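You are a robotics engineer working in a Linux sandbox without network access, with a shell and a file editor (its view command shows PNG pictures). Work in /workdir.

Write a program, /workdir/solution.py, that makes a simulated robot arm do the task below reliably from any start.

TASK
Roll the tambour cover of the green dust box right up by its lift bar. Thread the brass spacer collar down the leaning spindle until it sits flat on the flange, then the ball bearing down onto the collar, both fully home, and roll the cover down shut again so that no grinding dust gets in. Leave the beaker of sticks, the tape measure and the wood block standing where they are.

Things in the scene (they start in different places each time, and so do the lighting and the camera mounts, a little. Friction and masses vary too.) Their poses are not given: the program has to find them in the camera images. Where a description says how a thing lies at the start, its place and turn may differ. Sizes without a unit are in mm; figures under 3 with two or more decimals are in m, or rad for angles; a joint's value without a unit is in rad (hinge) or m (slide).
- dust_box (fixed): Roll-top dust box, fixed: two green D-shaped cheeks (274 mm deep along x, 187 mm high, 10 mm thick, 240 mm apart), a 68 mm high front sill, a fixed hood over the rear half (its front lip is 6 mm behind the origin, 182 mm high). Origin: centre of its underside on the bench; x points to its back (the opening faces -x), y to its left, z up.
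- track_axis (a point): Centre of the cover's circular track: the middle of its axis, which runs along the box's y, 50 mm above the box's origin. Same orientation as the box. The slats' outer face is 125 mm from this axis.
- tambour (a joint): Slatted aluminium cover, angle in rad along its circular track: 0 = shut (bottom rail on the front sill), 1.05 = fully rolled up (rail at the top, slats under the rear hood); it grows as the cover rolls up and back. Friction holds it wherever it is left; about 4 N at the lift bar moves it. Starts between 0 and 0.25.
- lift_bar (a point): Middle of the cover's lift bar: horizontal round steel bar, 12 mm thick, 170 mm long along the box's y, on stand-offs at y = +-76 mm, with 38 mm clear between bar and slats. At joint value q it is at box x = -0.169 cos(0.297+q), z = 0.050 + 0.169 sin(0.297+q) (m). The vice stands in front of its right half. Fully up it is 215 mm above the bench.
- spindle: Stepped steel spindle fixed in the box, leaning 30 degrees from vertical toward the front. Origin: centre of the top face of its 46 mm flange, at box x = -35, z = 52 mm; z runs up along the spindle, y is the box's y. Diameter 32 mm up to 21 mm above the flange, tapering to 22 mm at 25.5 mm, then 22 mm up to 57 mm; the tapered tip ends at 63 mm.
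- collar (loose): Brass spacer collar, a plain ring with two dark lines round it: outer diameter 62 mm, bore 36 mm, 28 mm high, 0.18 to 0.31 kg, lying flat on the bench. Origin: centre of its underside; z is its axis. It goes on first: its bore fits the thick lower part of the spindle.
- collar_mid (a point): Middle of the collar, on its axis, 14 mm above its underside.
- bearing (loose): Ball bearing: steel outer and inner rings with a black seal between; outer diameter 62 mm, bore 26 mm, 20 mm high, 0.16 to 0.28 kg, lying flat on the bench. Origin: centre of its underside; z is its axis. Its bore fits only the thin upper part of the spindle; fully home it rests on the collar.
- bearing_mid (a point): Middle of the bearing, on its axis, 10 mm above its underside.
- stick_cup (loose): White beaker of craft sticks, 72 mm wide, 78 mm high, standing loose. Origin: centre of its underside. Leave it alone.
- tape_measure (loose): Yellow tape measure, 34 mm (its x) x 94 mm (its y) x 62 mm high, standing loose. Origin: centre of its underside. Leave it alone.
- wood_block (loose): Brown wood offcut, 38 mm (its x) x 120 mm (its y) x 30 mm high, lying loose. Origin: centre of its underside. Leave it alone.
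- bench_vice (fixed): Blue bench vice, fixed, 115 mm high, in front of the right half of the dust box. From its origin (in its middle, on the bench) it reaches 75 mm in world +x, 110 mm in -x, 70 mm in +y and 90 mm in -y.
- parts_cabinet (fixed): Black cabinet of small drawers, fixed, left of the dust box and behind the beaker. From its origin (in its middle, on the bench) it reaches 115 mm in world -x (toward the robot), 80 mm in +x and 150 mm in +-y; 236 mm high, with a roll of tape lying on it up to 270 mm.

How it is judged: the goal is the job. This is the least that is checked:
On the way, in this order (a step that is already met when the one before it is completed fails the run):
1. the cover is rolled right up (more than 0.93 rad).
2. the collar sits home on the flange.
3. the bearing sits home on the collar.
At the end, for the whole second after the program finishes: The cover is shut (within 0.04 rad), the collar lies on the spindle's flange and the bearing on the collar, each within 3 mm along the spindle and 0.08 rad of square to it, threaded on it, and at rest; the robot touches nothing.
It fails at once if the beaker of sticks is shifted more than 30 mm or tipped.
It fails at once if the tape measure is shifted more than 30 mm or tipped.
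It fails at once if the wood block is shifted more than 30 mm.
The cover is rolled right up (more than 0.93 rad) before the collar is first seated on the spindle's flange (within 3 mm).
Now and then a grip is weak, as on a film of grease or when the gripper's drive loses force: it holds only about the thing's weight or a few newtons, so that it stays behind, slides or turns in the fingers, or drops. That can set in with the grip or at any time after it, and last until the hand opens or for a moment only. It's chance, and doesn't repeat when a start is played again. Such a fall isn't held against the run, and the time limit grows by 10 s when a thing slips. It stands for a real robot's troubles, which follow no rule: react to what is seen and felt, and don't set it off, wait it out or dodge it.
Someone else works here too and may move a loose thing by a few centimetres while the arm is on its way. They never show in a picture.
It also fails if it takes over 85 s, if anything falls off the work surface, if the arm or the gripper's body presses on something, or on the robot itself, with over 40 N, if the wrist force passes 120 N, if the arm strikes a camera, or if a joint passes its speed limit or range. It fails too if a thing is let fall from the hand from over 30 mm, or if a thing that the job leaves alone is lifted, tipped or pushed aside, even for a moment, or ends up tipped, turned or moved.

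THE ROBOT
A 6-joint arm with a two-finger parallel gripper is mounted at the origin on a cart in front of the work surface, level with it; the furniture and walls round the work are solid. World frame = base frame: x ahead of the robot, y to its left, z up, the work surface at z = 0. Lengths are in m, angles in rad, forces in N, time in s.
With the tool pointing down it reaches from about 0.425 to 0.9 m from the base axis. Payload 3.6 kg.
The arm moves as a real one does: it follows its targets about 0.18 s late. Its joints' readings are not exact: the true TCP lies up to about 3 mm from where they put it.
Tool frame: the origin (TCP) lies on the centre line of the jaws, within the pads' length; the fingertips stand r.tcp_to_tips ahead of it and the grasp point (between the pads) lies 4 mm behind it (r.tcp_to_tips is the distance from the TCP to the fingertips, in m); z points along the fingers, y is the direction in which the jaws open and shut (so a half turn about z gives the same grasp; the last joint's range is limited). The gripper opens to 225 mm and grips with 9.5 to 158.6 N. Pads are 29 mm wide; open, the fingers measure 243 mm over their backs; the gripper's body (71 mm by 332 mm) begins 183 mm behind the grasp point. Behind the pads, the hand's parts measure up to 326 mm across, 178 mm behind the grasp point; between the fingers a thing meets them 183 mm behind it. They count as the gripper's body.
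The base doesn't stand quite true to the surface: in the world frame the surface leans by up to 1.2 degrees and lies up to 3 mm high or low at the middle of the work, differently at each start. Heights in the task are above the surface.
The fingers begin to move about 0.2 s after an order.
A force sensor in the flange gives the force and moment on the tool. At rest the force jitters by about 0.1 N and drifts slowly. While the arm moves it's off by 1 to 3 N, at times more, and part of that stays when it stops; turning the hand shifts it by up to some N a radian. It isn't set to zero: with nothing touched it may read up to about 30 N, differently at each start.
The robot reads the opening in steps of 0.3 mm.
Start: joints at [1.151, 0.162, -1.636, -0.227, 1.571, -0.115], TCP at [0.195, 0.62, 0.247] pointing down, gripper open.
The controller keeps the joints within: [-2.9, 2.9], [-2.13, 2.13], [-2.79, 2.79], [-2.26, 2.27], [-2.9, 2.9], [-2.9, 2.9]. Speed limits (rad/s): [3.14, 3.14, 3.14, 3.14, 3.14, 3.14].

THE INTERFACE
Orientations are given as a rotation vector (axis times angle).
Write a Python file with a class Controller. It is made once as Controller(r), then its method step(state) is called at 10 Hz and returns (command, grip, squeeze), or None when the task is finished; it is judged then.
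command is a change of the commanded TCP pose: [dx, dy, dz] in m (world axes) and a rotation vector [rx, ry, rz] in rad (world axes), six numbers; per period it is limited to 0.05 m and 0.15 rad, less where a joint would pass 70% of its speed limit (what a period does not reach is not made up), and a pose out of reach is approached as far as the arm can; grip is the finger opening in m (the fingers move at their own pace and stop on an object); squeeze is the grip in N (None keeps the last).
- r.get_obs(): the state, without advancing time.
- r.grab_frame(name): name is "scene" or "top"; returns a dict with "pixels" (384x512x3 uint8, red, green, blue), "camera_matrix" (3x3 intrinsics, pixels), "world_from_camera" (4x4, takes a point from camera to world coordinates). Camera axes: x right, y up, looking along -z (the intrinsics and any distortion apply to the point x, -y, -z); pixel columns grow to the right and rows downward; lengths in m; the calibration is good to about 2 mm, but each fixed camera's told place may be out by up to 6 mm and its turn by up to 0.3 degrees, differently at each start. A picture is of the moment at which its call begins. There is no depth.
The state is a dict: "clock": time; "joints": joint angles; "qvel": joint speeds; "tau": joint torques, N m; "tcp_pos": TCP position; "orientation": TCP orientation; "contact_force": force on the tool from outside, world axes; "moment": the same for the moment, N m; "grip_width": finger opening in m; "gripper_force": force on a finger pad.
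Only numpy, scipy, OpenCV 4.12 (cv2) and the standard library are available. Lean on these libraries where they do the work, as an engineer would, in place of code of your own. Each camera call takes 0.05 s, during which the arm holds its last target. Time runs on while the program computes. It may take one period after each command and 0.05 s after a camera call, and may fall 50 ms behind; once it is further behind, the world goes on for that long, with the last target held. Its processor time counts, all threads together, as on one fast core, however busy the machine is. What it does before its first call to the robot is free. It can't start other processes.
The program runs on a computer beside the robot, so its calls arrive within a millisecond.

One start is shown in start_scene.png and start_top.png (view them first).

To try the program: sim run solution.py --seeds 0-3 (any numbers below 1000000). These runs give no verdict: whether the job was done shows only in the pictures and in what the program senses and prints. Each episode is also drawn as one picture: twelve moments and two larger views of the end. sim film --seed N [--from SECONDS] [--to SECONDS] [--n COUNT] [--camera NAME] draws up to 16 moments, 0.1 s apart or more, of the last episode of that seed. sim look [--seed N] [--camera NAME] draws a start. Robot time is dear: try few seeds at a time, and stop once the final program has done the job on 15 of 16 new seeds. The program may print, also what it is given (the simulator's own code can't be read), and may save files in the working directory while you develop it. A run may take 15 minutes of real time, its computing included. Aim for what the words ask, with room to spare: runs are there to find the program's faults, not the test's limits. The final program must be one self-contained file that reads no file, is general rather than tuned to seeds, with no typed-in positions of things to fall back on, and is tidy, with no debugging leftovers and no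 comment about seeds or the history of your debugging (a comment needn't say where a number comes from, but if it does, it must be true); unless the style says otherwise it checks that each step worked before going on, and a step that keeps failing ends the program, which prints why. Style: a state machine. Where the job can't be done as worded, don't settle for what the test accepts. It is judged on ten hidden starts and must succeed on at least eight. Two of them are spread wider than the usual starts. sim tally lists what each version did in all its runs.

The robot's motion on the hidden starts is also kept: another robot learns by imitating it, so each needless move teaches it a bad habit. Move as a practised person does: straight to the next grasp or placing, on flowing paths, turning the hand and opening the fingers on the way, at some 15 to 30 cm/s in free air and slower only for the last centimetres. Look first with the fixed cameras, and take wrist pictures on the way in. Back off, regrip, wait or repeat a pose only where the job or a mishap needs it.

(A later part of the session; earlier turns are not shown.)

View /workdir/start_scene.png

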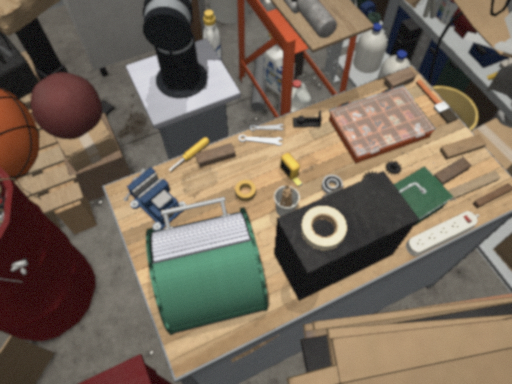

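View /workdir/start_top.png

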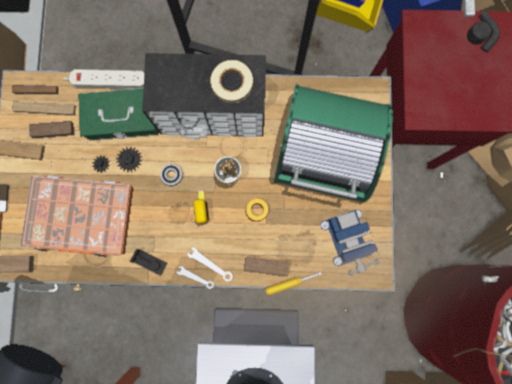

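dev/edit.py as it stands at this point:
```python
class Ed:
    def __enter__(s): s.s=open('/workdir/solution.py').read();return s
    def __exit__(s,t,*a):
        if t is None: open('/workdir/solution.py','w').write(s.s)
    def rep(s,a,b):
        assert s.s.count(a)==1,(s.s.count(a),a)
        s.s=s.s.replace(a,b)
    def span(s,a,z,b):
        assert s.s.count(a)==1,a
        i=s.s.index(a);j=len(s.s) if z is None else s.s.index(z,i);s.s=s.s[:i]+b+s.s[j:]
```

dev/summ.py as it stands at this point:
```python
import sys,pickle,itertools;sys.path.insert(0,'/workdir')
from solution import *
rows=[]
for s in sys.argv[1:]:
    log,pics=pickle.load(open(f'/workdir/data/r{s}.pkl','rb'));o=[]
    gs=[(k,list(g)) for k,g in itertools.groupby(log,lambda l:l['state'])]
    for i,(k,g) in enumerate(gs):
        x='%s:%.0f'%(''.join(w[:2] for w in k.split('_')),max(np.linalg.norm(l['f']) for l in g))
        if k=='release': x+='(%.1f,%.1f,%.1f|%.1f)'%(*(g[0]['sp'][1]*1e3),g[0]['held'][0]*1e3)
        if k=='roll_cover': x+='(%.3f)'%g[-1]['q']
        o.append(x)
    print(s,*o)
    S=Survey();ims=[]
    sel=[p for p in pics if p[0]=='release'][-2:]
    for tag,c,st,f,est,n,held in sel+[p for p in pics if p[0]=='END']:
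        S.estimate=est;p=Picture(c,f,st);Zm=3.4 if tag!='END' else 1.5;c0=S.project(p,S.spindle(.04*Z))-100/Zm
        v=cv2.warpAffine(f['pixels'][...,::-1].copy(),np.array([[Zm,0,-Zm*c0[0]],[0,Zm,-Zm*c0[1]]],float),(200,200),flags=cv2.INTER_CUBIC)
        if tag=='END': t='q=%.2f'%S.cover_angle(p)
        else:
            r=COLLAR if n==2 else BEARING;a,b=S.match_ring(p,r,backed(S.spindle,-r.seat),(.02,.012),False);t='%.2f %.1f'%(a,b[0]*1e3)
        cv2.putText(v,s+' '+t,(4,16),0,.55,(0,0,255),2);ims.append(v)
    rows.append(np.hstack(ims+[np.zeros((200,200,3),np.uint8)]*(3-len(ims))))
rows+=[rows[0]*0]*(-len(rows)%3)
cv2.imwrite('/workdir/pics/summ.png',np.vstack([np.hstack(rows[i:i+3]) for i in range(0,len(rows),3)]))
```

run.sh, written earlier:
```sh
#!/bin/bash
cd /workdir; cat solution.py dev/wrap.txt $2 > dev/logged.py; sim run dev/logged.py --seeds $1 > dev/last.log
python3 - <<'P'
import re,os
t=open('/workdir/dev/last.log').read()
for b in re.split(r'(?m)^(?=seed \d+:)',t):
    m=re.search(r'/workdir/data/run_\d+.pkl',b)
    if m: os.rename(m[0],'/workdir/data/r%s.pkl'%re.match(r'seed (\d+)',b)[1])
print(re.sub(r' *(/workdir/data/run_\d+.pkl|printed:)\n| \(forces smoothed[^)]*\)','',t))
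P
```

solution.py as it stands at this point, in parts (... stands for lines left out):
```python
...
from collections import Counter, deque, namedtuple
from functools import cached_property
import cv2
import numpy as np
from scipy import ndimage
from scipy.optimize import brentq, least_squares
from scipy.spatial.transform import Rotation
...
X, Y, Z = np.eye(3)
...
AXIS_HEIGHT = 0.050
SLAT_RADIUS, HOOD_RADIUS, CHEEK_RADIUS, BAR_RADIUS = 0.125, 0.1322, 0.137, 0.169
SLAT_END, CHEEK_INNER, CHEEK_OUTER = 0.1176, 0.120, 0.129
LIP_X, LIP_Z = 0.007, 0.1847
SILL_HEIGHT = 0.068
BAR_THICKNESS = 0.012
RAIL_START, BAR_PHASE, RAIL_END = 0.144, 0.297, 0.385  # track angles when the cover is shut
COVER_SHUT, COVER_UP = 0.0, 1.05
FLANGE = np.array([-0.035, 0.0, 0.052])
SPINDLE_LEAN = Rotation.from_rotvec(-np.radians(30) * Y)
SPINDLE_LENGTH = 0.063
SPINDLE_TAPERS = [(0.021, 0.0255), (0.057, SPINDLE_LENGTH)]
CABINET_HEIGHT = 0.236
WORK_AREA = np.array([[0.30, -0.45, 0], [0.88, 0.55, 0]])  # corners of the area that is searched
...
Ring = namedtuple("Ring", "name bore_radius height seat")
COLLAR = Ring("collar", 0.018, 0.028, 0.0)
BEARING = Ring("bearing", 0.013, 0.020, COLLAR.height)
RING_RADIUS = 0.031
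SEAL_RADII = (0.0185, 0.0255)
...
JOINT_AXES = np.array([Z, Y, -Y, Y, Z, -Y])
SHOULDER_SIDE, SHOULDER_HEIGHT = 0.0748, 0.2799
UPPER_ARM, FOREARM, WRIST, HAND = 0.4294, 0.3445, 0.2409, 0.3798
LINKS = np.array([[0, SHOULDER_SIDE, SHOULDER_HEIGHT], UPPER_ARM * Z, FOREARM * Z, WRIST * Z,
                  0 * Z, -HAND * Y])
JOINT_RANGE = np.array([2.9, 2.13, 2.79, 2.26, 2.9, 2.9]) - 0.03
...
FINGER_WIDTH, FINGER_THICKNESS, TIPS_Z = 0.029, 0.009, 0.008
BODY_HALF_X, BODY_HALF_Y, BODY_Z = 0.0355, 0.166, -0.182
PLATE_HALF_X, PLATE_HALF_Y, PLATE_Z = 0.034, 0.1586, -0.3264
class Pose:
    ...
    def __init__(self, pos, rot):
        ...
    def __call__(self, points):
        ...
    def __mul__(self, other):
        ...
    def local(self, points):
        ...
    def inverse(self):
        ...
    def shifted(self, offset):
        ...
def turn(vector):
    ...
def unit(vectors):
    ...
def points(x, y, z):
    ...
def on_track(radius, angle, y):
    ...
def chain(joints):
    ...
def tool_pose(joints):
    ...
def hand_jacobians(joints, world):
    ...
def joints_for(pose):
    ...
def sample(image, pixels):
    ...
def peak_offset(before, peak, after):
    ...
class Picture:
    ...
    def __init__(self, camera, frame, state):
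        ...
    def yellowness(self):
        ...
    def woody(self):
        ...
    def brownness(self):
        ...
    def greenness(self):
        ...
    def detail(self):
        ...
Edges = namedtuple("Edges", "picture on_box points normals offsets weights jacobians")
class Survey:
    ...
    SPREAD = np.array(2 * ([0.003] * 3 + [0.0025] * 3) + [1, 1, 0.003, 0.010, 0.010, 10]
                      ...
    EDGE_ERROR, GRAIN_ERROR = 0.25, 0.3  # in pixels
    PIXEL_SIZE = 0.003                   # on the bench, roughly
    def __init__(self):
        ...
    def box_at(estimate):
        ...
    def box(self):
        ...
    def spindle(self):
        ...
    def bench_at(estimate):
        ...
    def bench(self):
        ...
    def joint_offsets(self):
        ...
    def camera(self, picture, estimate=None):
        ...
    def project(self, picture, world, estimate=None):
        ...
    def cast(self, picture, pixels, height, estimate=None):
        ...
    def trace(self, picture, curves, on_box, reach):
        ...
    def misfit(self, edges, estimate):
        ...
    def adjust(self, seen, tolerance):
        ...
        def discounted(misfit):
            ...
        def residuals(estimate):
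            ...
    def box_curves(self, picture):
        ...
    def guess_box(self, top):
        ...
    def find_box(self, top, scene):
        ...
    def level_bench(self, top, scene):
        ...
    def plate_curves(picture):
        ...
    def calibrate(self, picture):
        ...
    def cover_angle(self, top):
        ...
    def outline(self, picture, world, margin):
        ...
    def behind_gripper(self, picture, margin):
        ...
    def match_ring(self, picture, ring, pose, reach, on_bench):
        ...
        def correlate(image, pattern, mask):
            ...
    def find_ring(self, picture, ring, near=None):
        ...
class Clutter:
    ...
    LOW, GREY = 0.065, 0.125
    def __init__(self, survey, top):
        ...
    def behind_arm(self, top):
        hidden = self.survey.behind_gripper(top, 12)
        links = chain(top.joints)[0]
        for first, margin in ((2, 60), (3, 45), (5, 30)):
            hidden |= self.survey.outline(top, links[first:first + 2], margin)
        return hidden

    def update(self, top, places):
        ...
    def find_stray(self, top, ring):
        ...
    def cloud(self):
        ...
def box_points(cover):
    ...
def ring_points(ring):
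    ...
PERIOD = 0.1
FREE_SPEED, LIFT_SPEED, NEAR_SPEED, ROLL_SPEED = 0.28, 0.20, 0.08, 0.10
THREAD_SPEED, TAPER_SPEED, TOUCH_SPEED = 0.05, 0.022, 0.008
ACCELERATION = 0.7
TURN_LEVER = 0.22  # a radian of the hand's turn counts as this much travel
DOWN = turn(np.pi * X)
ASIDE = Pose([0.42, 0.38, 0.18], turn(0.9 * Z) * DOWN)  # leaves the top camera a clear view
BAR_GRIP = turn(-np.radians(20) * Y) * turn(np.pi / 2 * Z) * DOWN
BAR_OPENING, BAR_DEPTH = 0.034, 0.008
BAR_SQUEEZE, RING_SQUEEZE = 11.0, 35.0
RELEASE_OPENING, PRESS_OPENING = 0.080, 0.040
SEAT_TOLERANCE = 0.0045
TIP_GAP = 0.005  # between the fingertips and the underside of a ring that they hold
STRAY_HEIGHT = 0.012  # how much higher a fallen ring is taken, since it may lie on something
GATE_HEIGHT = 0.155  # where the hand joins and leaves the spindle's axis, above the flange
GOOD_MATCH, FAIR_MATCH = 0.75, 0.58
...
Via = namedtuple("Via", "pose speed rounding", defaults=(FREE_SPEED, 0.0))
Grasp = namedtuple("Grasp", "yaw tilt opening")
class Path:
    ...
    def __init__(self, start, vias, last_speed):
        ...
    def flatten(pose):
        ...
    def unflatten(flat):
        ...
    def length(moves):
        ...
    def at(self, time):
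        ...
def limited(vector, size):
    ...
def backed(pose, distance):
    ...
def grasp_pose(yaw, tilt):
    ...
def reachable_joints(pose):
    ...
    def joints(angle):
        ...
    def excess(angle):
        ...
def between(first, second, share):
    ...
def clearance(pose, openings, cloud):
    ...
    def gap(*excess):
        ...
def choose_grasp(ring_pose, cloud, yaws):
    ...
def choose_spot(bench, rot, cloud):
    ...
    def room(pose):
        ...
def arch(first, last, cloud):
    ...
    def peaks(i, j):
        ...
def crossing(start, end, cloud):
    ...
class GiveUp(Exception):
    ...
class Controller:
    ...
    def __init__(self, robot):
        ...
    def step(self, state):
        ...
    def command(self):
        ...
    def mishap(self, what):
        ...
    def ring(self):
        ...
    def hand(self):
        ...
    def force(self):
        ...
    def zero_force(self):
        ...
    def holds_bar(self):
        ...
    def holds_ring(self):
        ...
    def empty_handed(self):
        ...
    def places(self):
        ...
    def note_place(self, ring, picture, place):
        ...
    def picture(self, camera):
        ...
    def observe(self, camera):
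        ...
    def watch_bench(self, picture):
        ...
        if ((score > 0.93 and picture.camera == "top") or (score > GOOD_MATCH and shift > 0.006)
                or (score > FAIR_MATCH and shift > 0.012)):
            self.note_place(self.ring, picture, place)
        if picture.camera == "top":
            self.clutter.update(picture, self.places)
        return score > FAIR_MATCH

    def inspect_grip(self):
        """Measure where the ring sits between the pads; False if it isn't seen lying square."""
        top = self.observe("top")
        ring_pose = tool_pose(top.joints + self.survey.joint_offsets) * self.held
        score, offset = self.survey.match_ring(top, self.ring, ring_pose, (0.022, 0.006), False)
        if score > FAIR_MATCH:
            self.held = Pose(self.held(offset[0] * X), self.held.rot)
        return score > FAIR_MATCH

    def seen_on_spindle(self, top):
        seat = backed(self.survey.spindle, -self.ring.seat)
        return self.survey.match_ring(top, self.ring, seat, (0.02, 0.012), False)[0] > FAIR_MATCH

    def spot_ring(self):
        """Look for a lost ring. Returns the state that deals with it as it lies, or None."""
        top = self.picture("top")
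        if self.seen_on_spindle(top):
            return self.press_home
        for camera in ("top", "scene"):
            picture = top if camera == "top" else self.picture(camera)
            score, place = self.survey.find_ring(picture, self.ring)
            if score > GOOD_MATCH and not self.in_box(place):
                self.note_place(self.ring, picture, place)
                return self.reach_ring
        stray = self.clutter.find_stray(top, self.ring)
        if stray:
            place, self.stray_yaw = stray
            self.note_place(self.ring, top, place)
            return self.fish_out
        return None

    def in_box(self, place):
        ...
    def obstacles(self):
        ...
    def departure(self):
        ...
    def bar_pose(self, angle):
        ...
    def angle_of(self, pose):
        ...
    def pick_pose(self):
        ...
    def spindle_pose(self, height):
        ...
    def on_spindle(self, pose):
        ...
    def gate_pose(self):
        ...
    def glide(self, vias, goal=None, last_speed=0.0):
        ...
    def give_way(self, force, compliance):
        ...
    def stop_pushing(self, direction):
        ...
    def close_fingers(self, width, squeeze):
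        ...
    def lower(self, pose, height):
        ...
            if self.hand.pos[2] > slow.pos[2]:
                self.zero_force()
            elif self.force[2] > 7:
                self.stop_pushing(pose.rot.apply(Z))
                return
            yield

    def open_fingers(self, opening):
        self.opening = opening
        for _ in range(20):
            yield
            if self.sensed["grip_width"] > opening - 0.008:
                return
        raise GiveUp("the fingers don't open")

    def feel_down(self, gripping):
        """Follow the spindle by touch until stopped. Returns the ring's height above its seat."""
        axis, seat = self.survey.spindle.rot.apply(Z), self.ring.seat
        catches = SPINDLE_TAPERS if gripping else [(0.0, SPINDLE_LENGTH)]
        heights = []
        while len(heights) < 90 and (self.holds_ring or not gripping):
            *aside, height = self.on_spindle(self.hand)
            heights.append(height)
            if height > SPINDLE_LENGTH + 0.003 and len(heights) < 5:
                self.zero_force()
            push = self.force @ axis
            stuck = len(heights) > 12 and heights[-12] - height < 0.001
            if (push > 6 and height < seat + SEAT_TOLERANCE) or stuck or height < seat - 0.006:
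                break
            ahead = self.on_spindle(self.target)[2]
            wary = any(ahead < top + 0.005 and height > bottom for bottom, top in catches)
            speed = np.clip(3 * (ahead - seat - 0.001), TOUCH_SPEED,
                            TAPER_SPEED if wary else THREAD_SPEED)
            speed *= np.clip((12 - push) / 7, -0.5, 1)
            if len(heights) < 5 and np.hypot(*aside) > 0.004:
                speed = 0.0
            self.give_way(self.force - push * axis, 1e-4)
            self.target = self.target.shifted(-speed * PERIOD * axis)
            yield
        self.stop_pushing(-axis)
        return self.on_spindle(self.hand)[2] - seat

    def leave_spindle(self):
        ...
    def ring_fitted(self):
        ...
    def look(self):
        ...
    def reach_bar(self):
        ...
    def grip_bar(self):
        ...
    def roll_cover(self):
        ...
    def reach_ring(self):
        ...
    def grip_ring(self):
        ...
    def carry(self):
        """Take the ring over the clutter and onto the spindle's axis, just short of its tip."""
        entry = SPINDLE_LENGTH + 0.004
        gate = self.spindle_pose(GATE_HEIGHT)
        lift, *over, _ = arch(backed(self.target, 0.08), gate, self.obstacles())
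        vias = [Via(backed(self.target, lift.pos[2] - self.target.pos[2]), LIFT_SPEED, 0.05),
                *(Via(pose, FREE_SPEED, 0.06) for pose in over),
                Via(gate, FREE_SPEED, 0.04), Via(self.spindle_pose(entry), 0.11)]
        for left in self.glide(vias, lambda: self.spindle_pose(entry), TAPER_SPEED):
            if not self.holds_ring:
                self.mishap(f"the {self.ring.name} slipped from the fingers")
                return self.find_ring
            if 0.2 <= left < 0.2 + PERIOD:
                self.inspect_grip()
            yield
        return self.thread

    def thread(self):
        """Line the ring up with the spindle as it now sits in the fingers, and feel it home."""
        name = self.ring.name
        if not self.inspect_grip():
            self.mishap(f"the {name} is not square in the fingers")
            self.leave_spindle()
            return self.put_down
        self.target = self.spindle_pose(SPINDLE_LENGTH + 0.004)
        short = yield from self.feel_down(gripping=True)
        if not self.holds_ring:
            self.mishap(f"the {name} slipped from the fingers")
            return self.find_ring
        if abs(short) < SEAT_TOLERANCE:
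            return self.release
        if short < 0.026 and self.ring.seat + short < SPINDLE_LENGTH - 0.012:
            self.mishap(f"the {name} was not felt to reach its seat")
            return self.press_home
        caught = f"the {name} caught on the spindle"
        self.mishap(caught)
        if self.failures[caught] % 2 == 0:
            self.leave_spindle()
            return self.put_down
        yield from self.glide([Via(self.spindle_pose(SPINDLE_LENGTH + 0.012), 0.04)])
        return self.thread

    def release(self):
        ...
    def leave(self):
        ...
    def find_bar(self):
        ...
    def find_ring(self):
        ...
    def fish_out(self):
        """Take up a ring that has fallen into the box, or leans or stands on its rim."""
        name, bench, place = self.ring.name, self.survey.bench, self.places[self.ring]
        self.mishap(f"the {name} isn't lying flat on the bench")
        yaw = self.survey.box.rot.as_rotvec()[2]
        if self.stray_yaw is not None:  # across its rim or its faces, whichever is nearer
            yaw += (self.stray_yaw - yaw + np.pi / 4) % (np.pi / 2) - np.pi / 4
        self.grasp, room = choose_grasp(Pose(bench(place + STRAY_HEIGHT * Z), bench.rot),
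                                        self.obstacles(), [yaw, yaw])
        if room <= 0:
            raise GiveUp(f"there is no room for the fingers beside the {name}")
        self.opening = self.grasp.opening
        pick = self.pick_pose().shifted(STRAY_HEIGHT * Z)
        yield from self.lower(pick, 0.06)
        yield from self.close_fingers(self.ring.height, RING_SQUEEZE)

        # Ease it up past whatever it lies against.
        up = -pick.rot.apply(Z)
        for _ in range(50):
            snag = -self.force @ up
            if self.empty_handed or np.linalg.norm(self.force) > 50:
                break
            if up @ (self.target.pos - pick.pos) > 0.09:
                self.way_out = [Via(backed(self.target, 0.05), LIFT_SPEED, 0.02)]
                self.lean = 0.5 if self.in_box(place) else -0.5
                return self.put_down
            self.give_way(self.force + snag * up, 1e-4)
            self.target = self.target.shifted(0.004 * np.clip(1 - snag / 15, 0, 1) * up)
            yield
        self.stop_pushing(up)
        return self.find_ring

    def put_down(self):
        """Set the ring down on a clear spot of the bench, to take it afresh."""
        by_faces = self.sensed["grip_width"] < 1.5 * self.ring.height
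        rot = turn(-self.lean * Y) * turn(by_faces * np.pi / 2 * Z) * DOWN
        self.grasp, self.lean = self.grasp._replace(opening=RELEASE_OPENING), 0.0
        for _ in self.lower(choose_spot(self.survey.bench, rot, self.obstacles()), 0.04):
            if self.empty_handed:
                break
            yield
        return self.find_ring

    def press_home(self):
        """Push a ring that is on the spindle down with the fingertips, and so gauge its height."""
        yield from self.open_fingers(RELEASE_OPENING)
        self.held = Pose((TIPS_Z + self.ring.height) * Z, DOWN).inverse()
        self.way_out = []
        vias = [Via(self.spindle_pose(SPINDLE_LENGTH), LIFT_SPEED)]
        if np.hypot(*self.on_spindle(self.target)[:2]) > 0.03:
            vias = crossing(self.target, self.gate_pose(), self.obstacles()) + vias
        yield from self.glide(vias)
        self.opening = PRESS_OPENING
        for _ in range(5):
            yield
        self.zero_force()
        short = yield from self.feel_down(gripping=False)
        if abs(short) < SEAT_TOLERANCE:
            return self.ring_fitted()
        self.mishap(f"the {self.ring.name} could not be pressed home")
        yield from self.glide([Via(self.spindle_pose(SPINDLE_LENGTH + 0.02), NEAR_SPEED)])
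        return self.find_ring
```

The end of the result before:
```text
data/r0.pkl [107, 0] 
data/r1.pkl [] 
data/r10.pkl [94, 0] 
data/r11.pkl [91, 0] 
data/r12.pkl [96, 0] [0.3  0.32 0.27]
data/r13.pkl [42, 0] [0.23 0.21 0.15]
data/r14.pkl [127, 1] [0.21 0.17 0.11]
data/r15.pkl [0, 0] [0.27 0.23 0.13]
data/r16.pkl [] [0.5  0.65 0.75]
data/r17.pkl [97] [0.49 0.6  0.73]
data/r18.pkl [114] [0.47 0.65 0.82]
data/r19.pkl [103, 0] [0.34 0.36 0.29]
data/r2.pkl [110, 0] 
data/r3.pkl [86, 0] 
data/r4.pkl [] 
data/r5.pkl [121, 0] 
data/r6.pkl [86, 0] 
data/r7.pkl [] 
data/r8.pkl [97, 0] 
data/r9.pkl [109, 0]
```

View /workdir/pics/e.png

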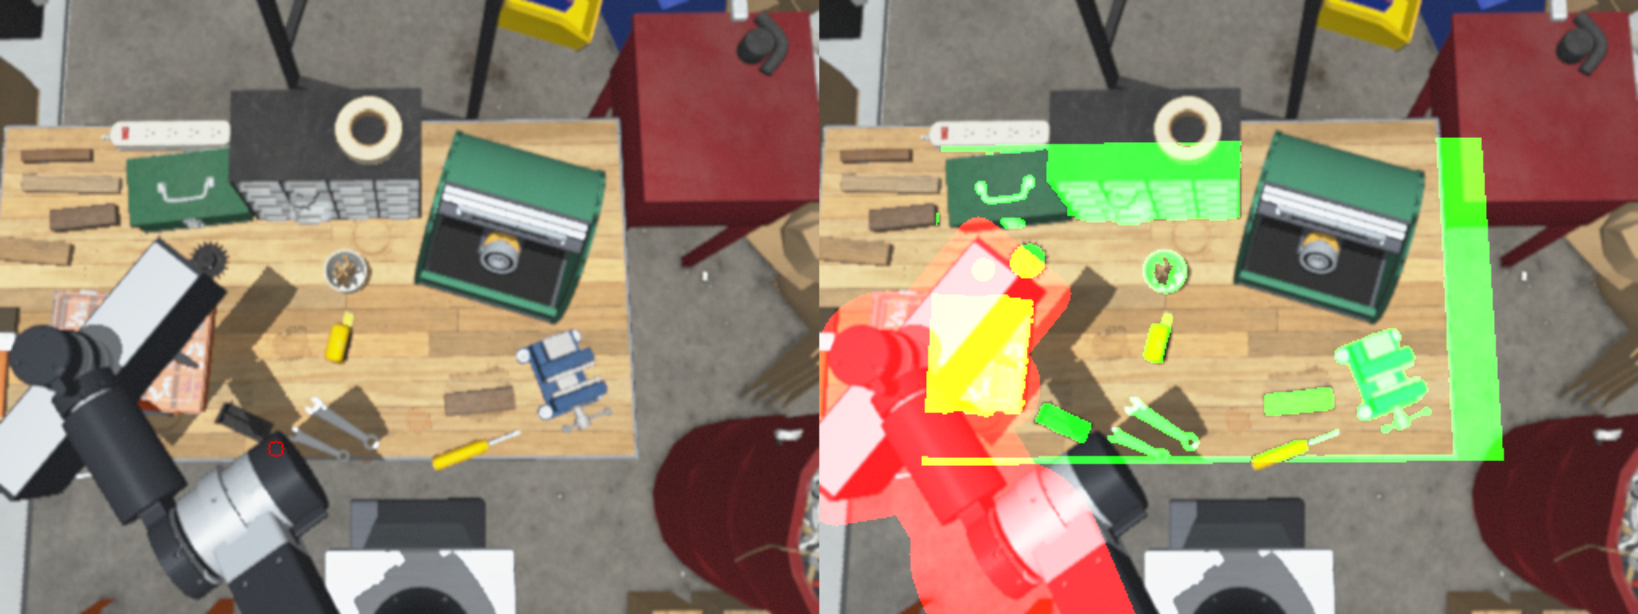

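```bash
cd /workdir; cat > dev/e9.py <<'E'
from edit import Ed
with Ed() as e:
    e.span("        links = chain(top.joints)[0]","        return hidden",'''        places, frames = chain(top.joints)
        forearm = np.r_[places[2:4], places[2:4] - 0.13 * frames[0] @ Y]
        for link, margin in ((forearm, 55), (places[3:5], 45), (places[5:], 30)):
            hidden |= self.survey.outline(top, link, margin)
''')
    e.span("    def inspect_grip","        ring_pose =",'''    def inspect_grip(self, top):
        """Measure where the ring sits between the pads; False if it isn't seen lying square."""
''')
    e.rep("                self.inspect_grip()",'                self.inspect_grip(self.observe("top"))')
    e.rep("""        name = self.ring.name
        if not self.inspect_grip():""","""        name, top = self.ring.name, self.observe("top")
        if not self.inspect_grip(top):""")
    e.rep("""        if abs(short) < SEAT_TOLERANCE:
            return self.release""","""        if self.ring is BEARING and short < -0.0025 and not self.collar_shows(top):
            raise GiveUp("the collar has come off the spindle")
        if abs(short) < SEAT_TOLERANCE:
            return self.release""")
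    e.rep("    def spot_ring(self):",'''    def seen_cocked(self, top):
        """Whether the bearing hangs askew on the spindle's tip."""
        cocked = self.survey.spindle * Pose(0.05 * Z, turn(-0.6 * Y))
        return self.survey.match_ring(top, BEARING, cocked, (0.012, 0.012), False)[0] > FAIR_MATCH

    def collar_shows(self, top):
        brass = (top.yellowness > 0.35) & (top.red > top.green)
        return np.sum(brass & self.survey.outline(top, self.survey.spindle(ring_points(COLLAR)), 0)) > 20

    def spot_ring(self):''')
    e.rep("        if self.seen_on_spindle(top):","        if self.seen_on_spindle(top) or (self.ring is BEARING and self.seen_cocked(top)):")
    e.rep("vias = [Via(self.spindle_pose(SPINDLE_LENGTH), LIFT_SPEED)]","vias = [Via(self.spindle_pose(SPINDLE_LENGTH + 0.01), LIFT_SPEED)]")
    e.rep("[(0.0, SPINDLE_LENGTH)]","[(0.0, GATE_HEIGHT)]")
    e.rep("(push > 6 and","(push > 4 and")
    e.span("        # Ease it up past","    def put_down",'''        # In the box it first has to come out from under the spindle.
        goals, box = [pick.pos], self.survey.box
        beside = box.local(pick.pos)[1]
        if self.in_box(place) and abs(beside) < 0.06:
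            goals = [pick.pos + box.rot.apply([0, np.copysign(0.06, beside) - beside, 0.003])]
        for goal in goals + [goals[0] + pick.rot.apply(-0.09 * Z)]:
            if not (yield from self.ease(goal)):
                return self.find_ring
        self.way_out = [Via(backed(self.target, 0.05), LIFT_SPEED, 0.02)]
        self.lean = 0.5 if self.in_box(place) else -0.5
        return self.put_down

''')
    e.rep("    def open_fingers",'''    def ease(self, goal):
        """Draw a ring to a place, round what it rubs against; False if it sticks or is lost."""
        direction = unit(goal - self.target.pos + 1e-9)
        for _ in range(50):
            if self.empty_handed or np.linalg.norm(self.force) > 45:
                break
            if direction @ (goal - self.target.pos) < 0.003:
                return True
            snag = -self.force @ direction
            self.give_way(self.force + snag * direction, 1e-4)
            self.target = self.target.shifted(0.004 * np.clip(1 - snag / 20, 0, 1) * direction)
            yield
        self.stop_pushing(direction)
        return False

    def open_fingers''')
    e.rep('''        by_faces = self.sensed["grip_width"] < 1.5''','''        width = self.sensed["grip_width"]
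        by_faces = width < 1.5''')
    e.rep("_replace(opening=RELEASE_OPENING)","_replace(opening=width + 0.018)")
    e.rep('''        goals, box = [pick.pos], self.survey.box
''','''        moves, box = [pick.rot.apply(-0.09 * Z)], self.survey.box
''')
    e.rep('''            goals = [pick.pos + box.rot.apply([0, np.copysign(0.06, beside) - beside, 0.003])]
        for goal in goals + [goals[0] + pick.rot.apply(-0.09 * Z)]:
            if not (yield from self.ease(goal)):''','''            moves.insert(0, box.rot.apply([0, np.copysign(0.06, beside) - beside, 0.003]))
        for move in moves:
            if not (yield from self.ease(move)):''')
    e.rep('''ease(self, goal):
        """Draw a ring to a place,''','''ease(self, move):
        """Draw a ring along,''')
    e.rep("direction = unit(goal - self.target.pos + 1e-9)","goal, direction = self.target.pos + move, unit(move)")
E
(cd dev; python3 e9.py)
echo "{15:(1,'y',.1),16:(2,'h',.14),17:(1,'z',.1),18:(1,'h',.075)}" > dev/cases; time dev/run.sh 15-18 dev/drop.txt;  python3 dev/summ.py 15 16 17 18
```

View /workdir/pics/summ.png

```text
seed 15: ran (61.31 s, 0.16 s of it while the program computed)
  peaks: {'wrist_N': 31.67, 'joint_speed': 0.57}
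    case (1, 'y', 0.1)
    INJECT drop at 24.1
    24.4 s: the bearing slipped from the fingers
    28.3 s: the bearing isn't lying flat on the bench
    Done: the collar and the bearing are home and the cover is shut.
    pics 49 wall 151 of 239
seed 16: ran (80.33 s, 0.13 s of it while the program computed)
  peaks: {'wrist_N': 33.2, 'joint_speed': 0.55}; upsets: ['collar was moved 20 mm at 2.6 s']
    case (2, 'h', 0.14)
    8.2 s: the collar was moved
    INJECT drop at 13.8
    14.1 s: the collar slipped from the fingers
    18.3 s: the collar isn't lying flat on the bench
    37.8 s: the collar isn't lying flat on the bench
    Done: the collar and the bearing are home and the cover is shut.
    pics 60 wall 88 of 191
seed 17: ran (44.15 s, 0.15 s of it while the program computed)
  peaks: {'wrist_N': 32.19, 'joint_speed': 0.51}
    case (1, 'z', 0.1)
    INJECT drop at 22.8
    23.1 s: the bearing slipped from the fingers
    Done: the collar and the bearing are home and the cover is shut.
    pics 42 wall 47 of 110
seed 18: ran (38.31 s, 0.21 s of it while the program computed)
  peaks: {'wrist_N': 31.74, 'joint_speed': 0.63}; upsets: ['collar was moved 35 mm at 4.0 s']
    case (1, 'h', 0.075)
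    8.0 s: the collar was moved
    INJECT drop at 24.4
    24.8 s: the bearing slipped from the fingers
    Done: the collar and the bearing are home and the cover is shut.
    pics 30 wall 75 of 133
seed 15 drawn, picture: /workdir/pics/film_60_15.png
seed 16 drawn, picture: /workdir/pics/film_60_16.png
seed 17 drawn, picture: /workdir/pics/film_60_17.png
seed 18 drawn, picture: /workdir/pics/film_60_18.png
4 run

15 reba:3 grba:6 roco:30(1.042) reri:10 grri:2 ca:6 th:1 re:16(0.9,0.3,0.1|-0.7) reri:6 grri:1 ca:6 firi:5 fiou:13 pudo:3 firi:10 reri:5 grri:3 ca:8 th:1 re:11(0.5,0.4,29.8|-1.7) reba:4 grba:3 roco:25(-0.033) le:2
16 reba:3 grba:31 roco:31(1.032) reri:10 grri:1 ca:7 firi:5 fiou:21 pudo:7 firi:16 fiou:7 pudo:4 firi:27 reri:3 grri:3 ca:8 th:1 re:12(0.5,0.3,1.3|1.3) reri:4 grri:2 ca:7 th:1 re:19(1.0,0.6,30.2|0.3) reba:6 grba:5 roco:29(-0.030) le:3
17 reba:5 grba:30 roco:31(1.019) reri:10 grri:2 ca:7 th:1 re:12(0.5,0.3,1.3|0.9) reri:4 grri:2 ca:7 firi:6 reri:2 grri:2 ca:6 th:3 re:7(-0.3,0.4,29.1|-1.5) reba:4 grba:4 roco:24(-0.029) le:4
18 reba:4 grba:20 roco:30(1.038) reri:10 grri:2 ca:7 th:2 re:14(0.6,0.4,0.6|-0.9) reri:5 grri:2 ca:9 th:2 firi:4 prho:19 reba:10 grba:5 roco:28(-0.021) le:3

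real	4m24.628s
user	0m0.078s
sys	0m0.025s
```

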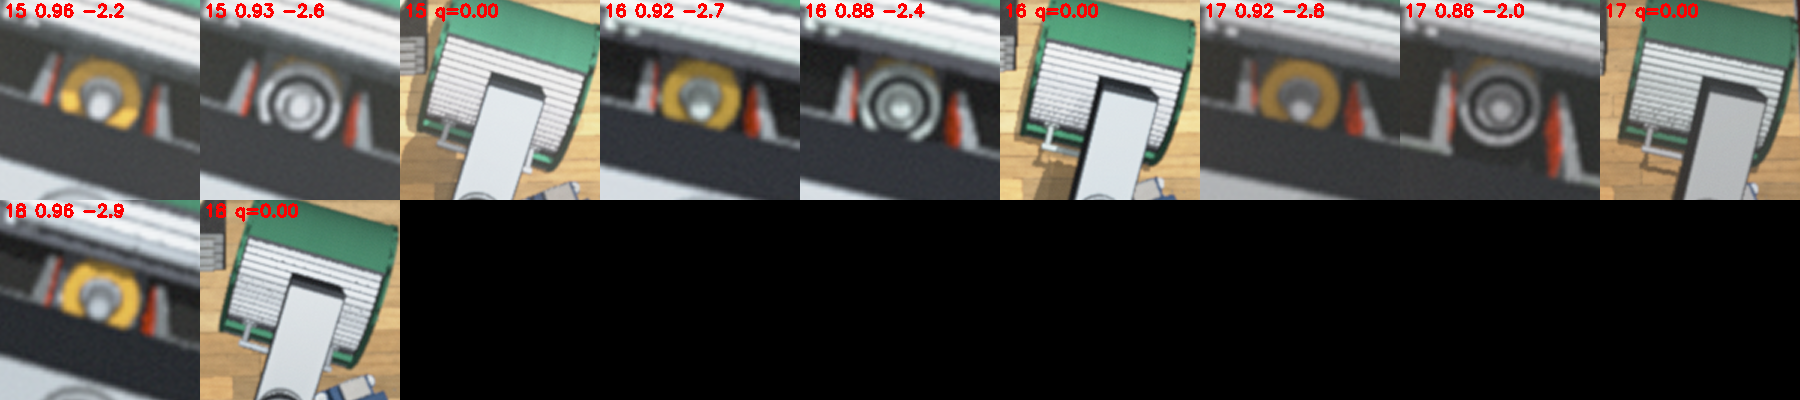

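```bash
cd /workdir && wc -l solution.py && sed -n 1,420p solution.py
```

```bash
cd /workdir && sed -n 420,800p solution.py
```

```bash
cd /workdir && sed -n 800,1250p solution.py; cat dev/run.sh dev/wrap.txt dev/summ.py
```

```text
1417 solution.py
"""Open a roll-top dust box, thread a collar and a bearing onto its spindle, and shut it again.

The two fixed cameras are calibrated against the robot's own hand as it moves, and find the box,
the rings and whatever stands near them. The wrist's force sensor guides every contact.
The job itself is the state machine in Controller. Units are m, rad, N and s.
"""
from collections import Counter, deque, namedtuple
from functools import cached_property

import cv2
import numpy as np
from scipy import ndimage
from scipy.optimize import brentq, least_squares
from scipy.spatial.transform import Rotation

cv2.setNumThreads(1)

X, Y, Z = np.eye(3)

# The dust box, in its own frame.
AXIS_HEIGHT = 0.050
SLAT_RADIUS, HOOD_RADIUS, CHEEK_RADIUS, BAR_RADIUS = 0.125, 0.1322, 0.137, 0.169
SLAT_END, CHEEK_INNER, CHEEK_OUTER = 0.1176, 0.120, 0.129
LIP_X, LIP_Z = 0.007, 0.1847
SILL_HEIGHT = 0.068
BAR_THICKNESS = 0.012
RAIL_START, BAR_PHASE, RAIL_END = 0.144, 0.297, 0.385  # track angles when the cover is shut
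COVER_SHUT, COVER_UP = 0.0, 1.05
FLANGE = np.array([-0.035, 0.0, 0.052])
SPINDLE_LEAN = Rotation.from_rotvec(-np.radians(30) * Y)
SPINDLE_LENGTH = 0.063
SPINDLE_TAPERS = [(0.021, 0.0255), (0.057, SPINDLE_LENGTH)]

CABINET_HEIGHT = 0.236
WORK_AREA = np.array([[0.30, -0.45, 0], [0.88, 0.55, 0]])  # corners of the area that is searched

# The rings; seat is the height of the underside above the flange when home.
Ring = namedtuple("Ring", "name bore_radius height seat")
COLLAR = Ring("collar", 0.018, 0.028, 0.0)
BEARING = Ring("bearing", 0.013, 0.020, COLLAR.height)
RING_RADIUS = 0.031
SEAL_RADII = (0.0185, 0.0255)

# The arm: each joint's axis, and the link that follows it.
JOINT_AXES = np.array([Z, Y, -Y, Y, Z, -Y])
SHOULDER_SIDE, SHOULDER_HEIGHT = 0.0748, 0.2799
UPPER_ARM, FOREARM, WRIST, HAND = 0.4294, 0.3445, 0.2409, 0.3798
LINKS = np.array([[0, SHOULDER_SIDE, SHOULDER_HEIGHT], UPPER_ARM * Z, FOREARM * Z, WRIST * Z,
                  0 * Z, -HAND * Y])
JOINT_RANGE = np.array([2.9, 2.13, 2.79, 2.26, 2.9, 2.9]) - 0.03

# The hand, in the tool frame. The plate is the white top of the gripper's body.
FINGER_WIDTH, FINGER_THICKNESS, TIPS_Z = 0.029, 0.009, 0.008
BODY_HALF_X, BODY_HALF_Y, BODY_Z = 0.0355, 0.166, -0.182
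PLATE_HALF_X, PLATE_HALF_Y, PLATE_Z = 0.034, 0.1586, -0.3264


class Pose:
    """A rigid frame; calling it takes points from the frame to the world."""

    def __init__(self, pos, rot):
        self.pos, self.rot = np.array(pos, float), rot

    def __call__(self, points):
        return np.asarray(points) @ self.rot.as_matrix().T + self.pos

    def __mul__(self, other):
        return Pose(self(other.pos), self.rot * other.rot)

    def local(self, points):
        return (points - self.pos) @ self.rot.as_matrix()

    def inverse(self):
        return Pose(self.local(np.zeros(3)), self.rot.inv())

    def shifted(self, offset):
        return Pose(self.pos + offset, self.rot)


def turn(vector):
    return Rotation.from_rotvec(vector)


def unit(vectors):
    return vectors / np.linalg.norm(vectors, axis=-1, keepdims=True)


def points(x, y, z):
    return np.stack(np.broadcast_arrays(x, y, z), axis=-1).astype(float)


def on_track(radius, angle, y):
    """Box coordinates of points round the track's axis; angle 0 is the front, pi/2 the top."""
    return points(-radius * np.cos(angle), y, AXIS_HEIGHT + radius * np.sin(angle))


# ------------------------------------------------------------------------------------ kinematics

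def chain(joints):
    """The places of the six joints and the TCP, and each link's rotation matrix."""
    places, frames = [np.zeros(3)], [np.eye(3)]
    for step, link in zip(turn(JOINT_AXES * joints[:, None]).as_matrix(), LINKS):
        frames.append(frames[-1] @ step)
        places.append(places[-1] + frames[-1] @ link)
    return np.array(places), np.array(frames[1:])


def tool_pose(joints):
    places, frames = chain(joints)
    return Pose(places[-1], Rotation.from_matrix(frames[-1] @ np.c_[Z, -X, -Y]))


def hand_jacobians(joints, world):
    """How points fixed to the hand move with each joint."""
    places, frames = chain(joints)
    axes = np.einsum("jab,jb->ja", frames, JOINT_AXES)
    return np.cross(axes, world[:, None] - places[:6]).transpose(0, 2, 1)


def joints_for(pose):
    """The elbow-up joint angles for a tool pose, whatever the joints' ranges."""
    tool_x, _, tool_z = pose.rot.as_matrix().T
    wrist = pose.pos - HAND * tool_z
    base = np.arctan2(wrist[1], wrist[0]) - np.arcsin(SHOULDER_SIDE / np.hypot(*wrist[:2]))
    out, side = np.array([[np.cos(base), np.sin(base), 0], [-np.sin(base), np.cos(base), 0]])
    link = unit(np.cross(tool_z, side))
    span = wrist - WRIST * link - SHOULDER_HEIGHT * Z - SHOULDER_SIDE * side
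    bend = (span @ span - UPPER_ARM ** 2 - FOREARM ** 2) / (2 * UPPER_ARM * FOREARM)
    elbow = np.arccos(np.clip(bend, -1, 1))
    shoulder = (np.arctan2(span @ out, span[2])
                - np.arctan2(FOREARM * np.sin(elbow), UPPER_ARM + FOREARM * np.cos(elbow)))
    return np.array([base, shoulder, -elbow, np.arctan2(link @ out, link[2]) - shoulder - elbow,
                     np.arccos(-tool_z @ side),
                     np.arctan2(np.cross(link, tool_x) @ tool_z, link @ tool_x)])


# ---------------------------------------------------------------------------------------- vision

def sample(image, pixels):
    """The image's values at (column, row) positions; pixels has two leading dimensions."""
    return cv2.remap(image, pixels.astype(np.float32), None, cv2.INTER_LINEAR,
                     borderMode=cv2.BORDER_REPLICATE)


def peak_offset(before, peak, after):
    """Where the parabola through three equally spaced values peaks, from the middle one."""
    return np.clip(0.5 * (after - before) / np.maximum(2 * peak - before - after, 1e-9), -1, 1)


class Picture:
    """One camera frame, the joints' readings at that moment, and colour features made on demand."""

    def __init__(self, camera, frame, state):
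        self.camera = camera
        self.matrix = np.asarray(frame["camera_matrix"])
        mount = np.asarray(frame["world_from_camera"])
        self.mount = Pose(mount[:3, 3], Rotation.from_matrix(mount[:3, :3]))
        self.joints, self.joint_speeds = np.array(state["joints"]), np.array(state["qvel"])
        self.red, self.green, self.blue = cv2.split(frame["pixels"].astype(np.float32) + 4)

    @cached_property
    def yellowness(self):
        """About 0 on steel, 0.3 on the bench and 0.55 on brass, in light or shadow alike."""
        return (self.green - self.blue) / self.green * (self.red < 1.6 * self.green)

    @cached_property
    def woody(self):
        return (self.red > 1.25 * self.blue) & (self.yellowness > 0.17) & (self.yellowness < 0.45)

    @cached_property
    def brownness(self):
        return (self.red + self.blue - 2 * self.green) / self.green

    @cached_property
    def greenness(self):
        return (self.green - np.maximum(self.red, 1.05 * self.blue)) / self.green

    @cached_property
    def detail(self):
        """Brightness against the near surroundings."""
        brightness = np.log(self.red + self.green + self.blue)
        return brightness - cv2.GaussianBlur(brightness, (0, 0), 2.0)


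# Points of the box (in its frame) or of the hand (in the world's), and where they were seen.
Edges = namedtuple("Edges", "picture on_box points normals offsets weights jacobians")


class Survey:
    """Joint estimate of the cameras' errors, the joints' errors and the box's pose, from edges.

    The unknowns: shift and turn of the top camera, the same for the scene camera, the box's
    place, the bench's lean about x and y, the box's heading, the six joints' offsets, and how
    much later than the joints' readings a picture is.
    """

    SPREAD = np.array(2 * ([0.003] * 3 + [0.0025] * 3) + [1, 1, 0.003, 0.010, 0.010, 10]
                      + [0.003, 0.003, 0.003, 0.004, 0.004, 0.008] + [0.008])
    EDGE_ERROR, GRAIN_ERROR = 0.25, 0.3  # in pixels
    PIXEL_SIZE = 0.003                   # on the bench, roughly

    def __init__(self):
        self.estimate = np.zeros(len(self.SPREAD))
        self.prior = np.zeros(len(self.SPREAD))
        self.box_edges, self.hand_edges = [], []
        self.grain = []  # per camera, a picture and where it shows the same spots of the bench

    @staticmethod
    def box_at(estimate):
        return Pose(estimate[12:15], turn([*estimate[15:17], 0]) * turn(estimate[17] * Z))

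    @property
    def box(self):
        return self.box_at(self.estimate)

    @property
    def spindle(self):
        return self.box * Pose(FLANGE, SPINDLE_LEAN)

    @staticmethod
    def bench_at(estimate):
        """The world frame, laid onto the work surface."""
        lean = turn([*estimate[15:17], 0])
        up = lean.apply(Z)
        return Pose(up * (up @ estimate[12:15]), lean)

    @property
    def bench(self):
        return self.bench_at(self.estimate)

    @property
    def joint_offsets(self):
        return self.estimate[18:24]

    def camera(self, picture, estimate=None):
        estimate = self.estimate if estimate is None else estimate
        error = estimate[:6] if picture.camera == "top" else estimate[6:12]
        return Pose(picture.mount.pos + error[:3], turn(error[3:]) * picture.mount.rot)

    def project(self, picture, world, estimate=None):
        seen = (self.camera(picture, estimate).local(world) * [1, -1, -1]) @ picture.matrix.T
        return seen[..., :2] / seen[..., 2:]

    def cast(self, picture, pixels, height, estimate=None):
        """Where the rays through pixels pass a height above the bench, in bench coordinates."""
        estimate = self.estimate if estimate is None else estimate
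        camera = self.bench_at(estimate).inverse() * self.camera(picture, estimate)
        rays = np.c_[pixels, np.ones(len(pixels))] @ np.linalg.inv(picture.matrix).T
        rays = camera.rot.apply(rays * [1, -1, -1])
        return camera.pos + rays * (height - camera.pos[2]) / rays[:, 2:]

    def trace(self, picture, curves, on_box, reach):
        """Find curves in a picture, each given as (image, points, direction to its dark side)."""
        steps = np.arange(-reach - 1, reach + 1.1, 0.5)
        box, found = self.box, []
        for image, curve, darker in curves:
            pair = np.stack([curve, curve + 0.001 * darker])
            pixels, beside = self.project(picture, box(pair) if on_box else pair)
            normals = unit(np.gradient(pixels, axis=0))[:, ::-1] * [1, -1]
            normals *= np.sign(np.sum(normals * (beside - pixels), axis=1))[:, None]
            profiles = sample(image, pixels[:, None] + steps[:, None] * normals[:, None])
            fall = -ndimage.gaussian_filter1d(profiles, 1.2, axis=1, order=1, mode="nearest")
            rows, best = np.arange(len(curve)), 1 + fall[:, 1:-1].argmax(axis=1)
            shift = steps[best] + 0.5 * peak_offset(*(fall[rows, best + k] for k in (-1, 0, 1)))
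            good = (fall[rows, best] > 3) & (np.abs(shift) < reach)
            if good.sum() >= 4:
                good &= np.abs(shift - np.median(shift[good])) < 0.4 * reach
            if good.sum() >= 4:
                weights = np.full(len(curve), np.sqrt(2 / len(curve)) / self.EDGE_ERROR)
                offsets = np.sum(normals * pixels, axis=1) + shift
                found.append([column[good] for column in (curve, normals, offsets, weights)])
        if not found:
            return []
        columns = [np.concatenate(column) for column in zip(*found)]
        jacobians = hand_jacobians(picture.joints, columns[0])
        jacobians = np.dstack([jacobians, jacobians @ picture.joint_speeds])
        return [Edges(picture, on_box, *columns, jacobians)]

    def misfit(self, edges, estimate):
        """How far each point lies from where it was seen, in pixels."""
        if edges.on_box:
            world = self.box_at(estimate)(edges.points)
        else:
            world = edges.points + edges.jacobians @ estimate[18:]
        pixels = self.project(edges.picture, world, estimate)
        return np.sum(edges.normals * pixels, axis=1) - edges.offsets

    def adjust(self, seen, tolerance):
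        """Refit the estimate, discounting points much more than tolerance pixels out."""
        groups = {}
        for edges in seen:
            groups.setdefault((edges.picture.camera, edges.on_box), []).append(edges)
        merged = [Edges(*group[0][:2], *map(np.concatenate, list(zip(*group))[2:]))
                  for group in groups.values()]

        def discounted(misfit):
            return misfit / (1 + (misfit / tolerance) ** 2) ** 0.35

        def residuals(estimate):
            parts = [(estimate - self.prior) / self.SPREAD]
            parts += [edges.weights * discounted(self.misfit(edges, estimate)) for edges in merged]
            if self.grain:
                first, second = (self.cast(*spots, 0, estimate)[:, 0] for spots in self.grain)
                parts.append(discounted((first - second) / self.PIXEL_SIZE) / self.GRAIN_ERROR)
            return np.concatenate(parts)

        self.estimate = least_squares(residuals, self.estimate, x_scale=0.003, max_nfev=5,
                                      ftol=1e-2).x

    def box_curves(self, picture):
        """The edges of the box, its cover down, that a camera sees."""
        eye = self.box.local(self.camera(picture).pos) - AXIS_HEIGHT * Z
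        facing, distance = np.arctan2(eye[2], -eye[0]), np.hypot(eye[0], eye[2])
        across = np.linspace(-0.105, 0.105, 24)
        rear = min(facing + np.arccos(HOOD_RADIUS / distance), np.pi)
        front = facing - np.arccos(SLAT_RADIUS / distance)
        curves = [(picture.green - picture.red, points(LIP_X, across, LIP_Z), -X)]
        if picture.camera == "top":
            curves.append((picture.red, on_track(HOOD_RADIUS, rear, across), -X))
        else:
            curves.append((picture.blue, on_track(SLAT_RADIUS, front, across), -X))
        rim = np.linspace(max(facing - 1.1, 0.3), min(facing + 1.1, 2.9), 24)
        slats = np.linspace(max(facing - 1.2, 0.7), 1.5, 16)
        for side in (-1, 1):
            curves.append((picture.red, on_track(SLAT_RADIUS, slats, side * SLAT_END), side * Y))
            if side * eye[1] < CHEEK_OUTER:
                outline = on_track(CHEEK_RADIUS, rim, side * CHEEK_OUTER)
            else:
                outline = points(across, side * CHEEK_OUTER, 0)
            curves.append((picture.red, outline, -side * Y))
        return curves

    def guess_box(self, top):
        """Search round each large green patch for a green hood behind bright slats."""
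        green = (top.greenness > 0.08).astype(np.uint8)
        steel = ((np.abs(top.yellowness) < 0.12) & (top.blue > 120)).astype(np.float32)
        green_less_steel = green - steel
        across = np.linspace(-0.11, 0.11, 8)
        hood = on_track(HOOD_RADIUS, np.linspace(1.68, 2.5, 5)[:, None], across).reshape(-1, 3)
        slats = on_track(SLAT_RADIUS, np.linspace(0.7, 1.5, 5)[:, None], across).reshape(-1, 3)
        signs = np.repeat([1, -1], len(hood))
        grid = np.arange(-0.04, 0.041, 0.008)
        shifts = points(grid[:, None] - 0.04, grid, 0).reshape(-1, 1, 3)
        _, _, stats, centres = cv2.connectedComponentsWithStats(green)
        large = stats[1:, cv2.CC_STAT_AREA] > 1200
        best = (-1.0, np.zeros(3), 0.0)
        for centre in self.cast(top, centres[1:][large], 0.15) * [1, 1, 0]:
            for heading in np.arange(-0.9, 0.91, 0.06):
                model = turn(heading * Z).apply(np.r_[hood, slats]) + centre + shifts
                scores = np.mean(sample(green_less_steel, self.project(top, model)) * signs, axis=1)
                if scores.max() > best[0]:
                    place = centre + shifts[scores > scores.max() - 0.01].mean(axis=(0, 1))
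                    best = (scores.max(), place, heading)
        return best

    def find_box(self, top, scene):
        """Fit the box to a picture from each camera; False if it isn't there to be seen."""
        score, self.prior[12:15], self.prior[17] = self.guess_box(top)
        if score < 0.5:
            return False
        self.estimate = self.prior.copy()
        for pictures, reach in (([top], 7), ([top], 4), ([top, scene], 9), ([top, scene], 4),
                                ([top, scene], 2)):
            self.box_edges = [edges for picture in pictures
                              for edges in self.trace(picture, self.box_curves(picture), True, reach)]
            self.adjust(self.box_edges, reach / 4)
        return sum(np.sum(np.abs(self.misfit(edges, self.estimate)) < 1)
                   for edges in self.box_edges) > 120

    def level_bench(self, top, scene):
        """Fit the bench's height and lean to the parallax of its grain between the cameras."""
        cell, half, reach = 0.002, 14, 7
        grid = points(np.arange(*WORK_AREA[:, 0], cell)[:, None], np.arange(*WORK_AREA[:, 1], cell), 0)
        views, bare = [], True
        for picture in (top, scene):
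            pixels = self.project(picture, self.bench(grid))
            views.append(sample(picture.detail, pixels))
            bare &= sample(np.float32(picture.woody), pixels) > 0.5
        bare = ndimage.minimum_filter(bare, (2 * (half + reach) + 1, 2 * half + 1), mode="constant")
        pairs = []
        for i, j in np.argwhere(bare[::half, ::half]) * half:
            columns = slice(j - half, j + half)
            scores = cv2.matchTemplate(views[1][i - half - reach:i + half + reach, columns],
                                       views[0][i - half:i + half, columns], cv2.TM_CCOEFF_NORMED)[:, 0]
            k = 1 + scores[1:-1].argmax()
            if scores[k] > 0.6:
                shift = cell * (k - reach + peak_offset(*scores[k - 1:k + 2]))
                pairs.append([grid[i, j], grid[i, j] + shift * X])
        if len(pairs) >= 5:
            self.grain = [(picture, self.project(picture, self.bench(spots)))
                          for picture, spots in zip((top, scene), zip(*pairs))]
            self.adjust(self.box_edges, 1.0)

    @staticmethod
    def plate_curves(picture):
        hand, curves = tool_pose(picture.joints), []
        for end in (-1, 1):
            edge = points(np.linspace(-0.026, 0.026, 10), end * PLATE_HALF_Y, PLATE_Z)
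            curves.append((picture.blue, hand(edge), hand.rot.apply(end * Y)))
            for side in (-1, 1):
                edge = points(side * PLATE_HALF_X, end * np.linspace(0.07, 0.15, 10), PLATE_Z)
                curves.append((picture.blue, hand(edge), hand.rot.apply(side * X)))
        return curves

    def calibrate(self, picture):
        """Tie a camera to the robot by the edges of the plate on the hand, if they show."""
        curves = self.plate_curves(picture)
        eye = unit(tool_pose(picture.joints).local(self.camera(picture).pos) - PLATE_Z * Z)
        if -eye[2] < 0.4:
            return
        known = any(edges.picture.camera == picture.camera for edges in self.hand_edges)
        before = self.estimate
        for reach in (2.5,) if known else (8, 2.5):
            seen = self.trace(picture, curves, False, reach)
            if not seen or np.linalg.svd(seen[0].normals, compute_uv=False)[1] ** 2 < 6:
                self.estimate = before
                return
            self.adjust(self.box_edges + self.hand_edges + seen, reach / 4)
        self.hand_edges += seen
```

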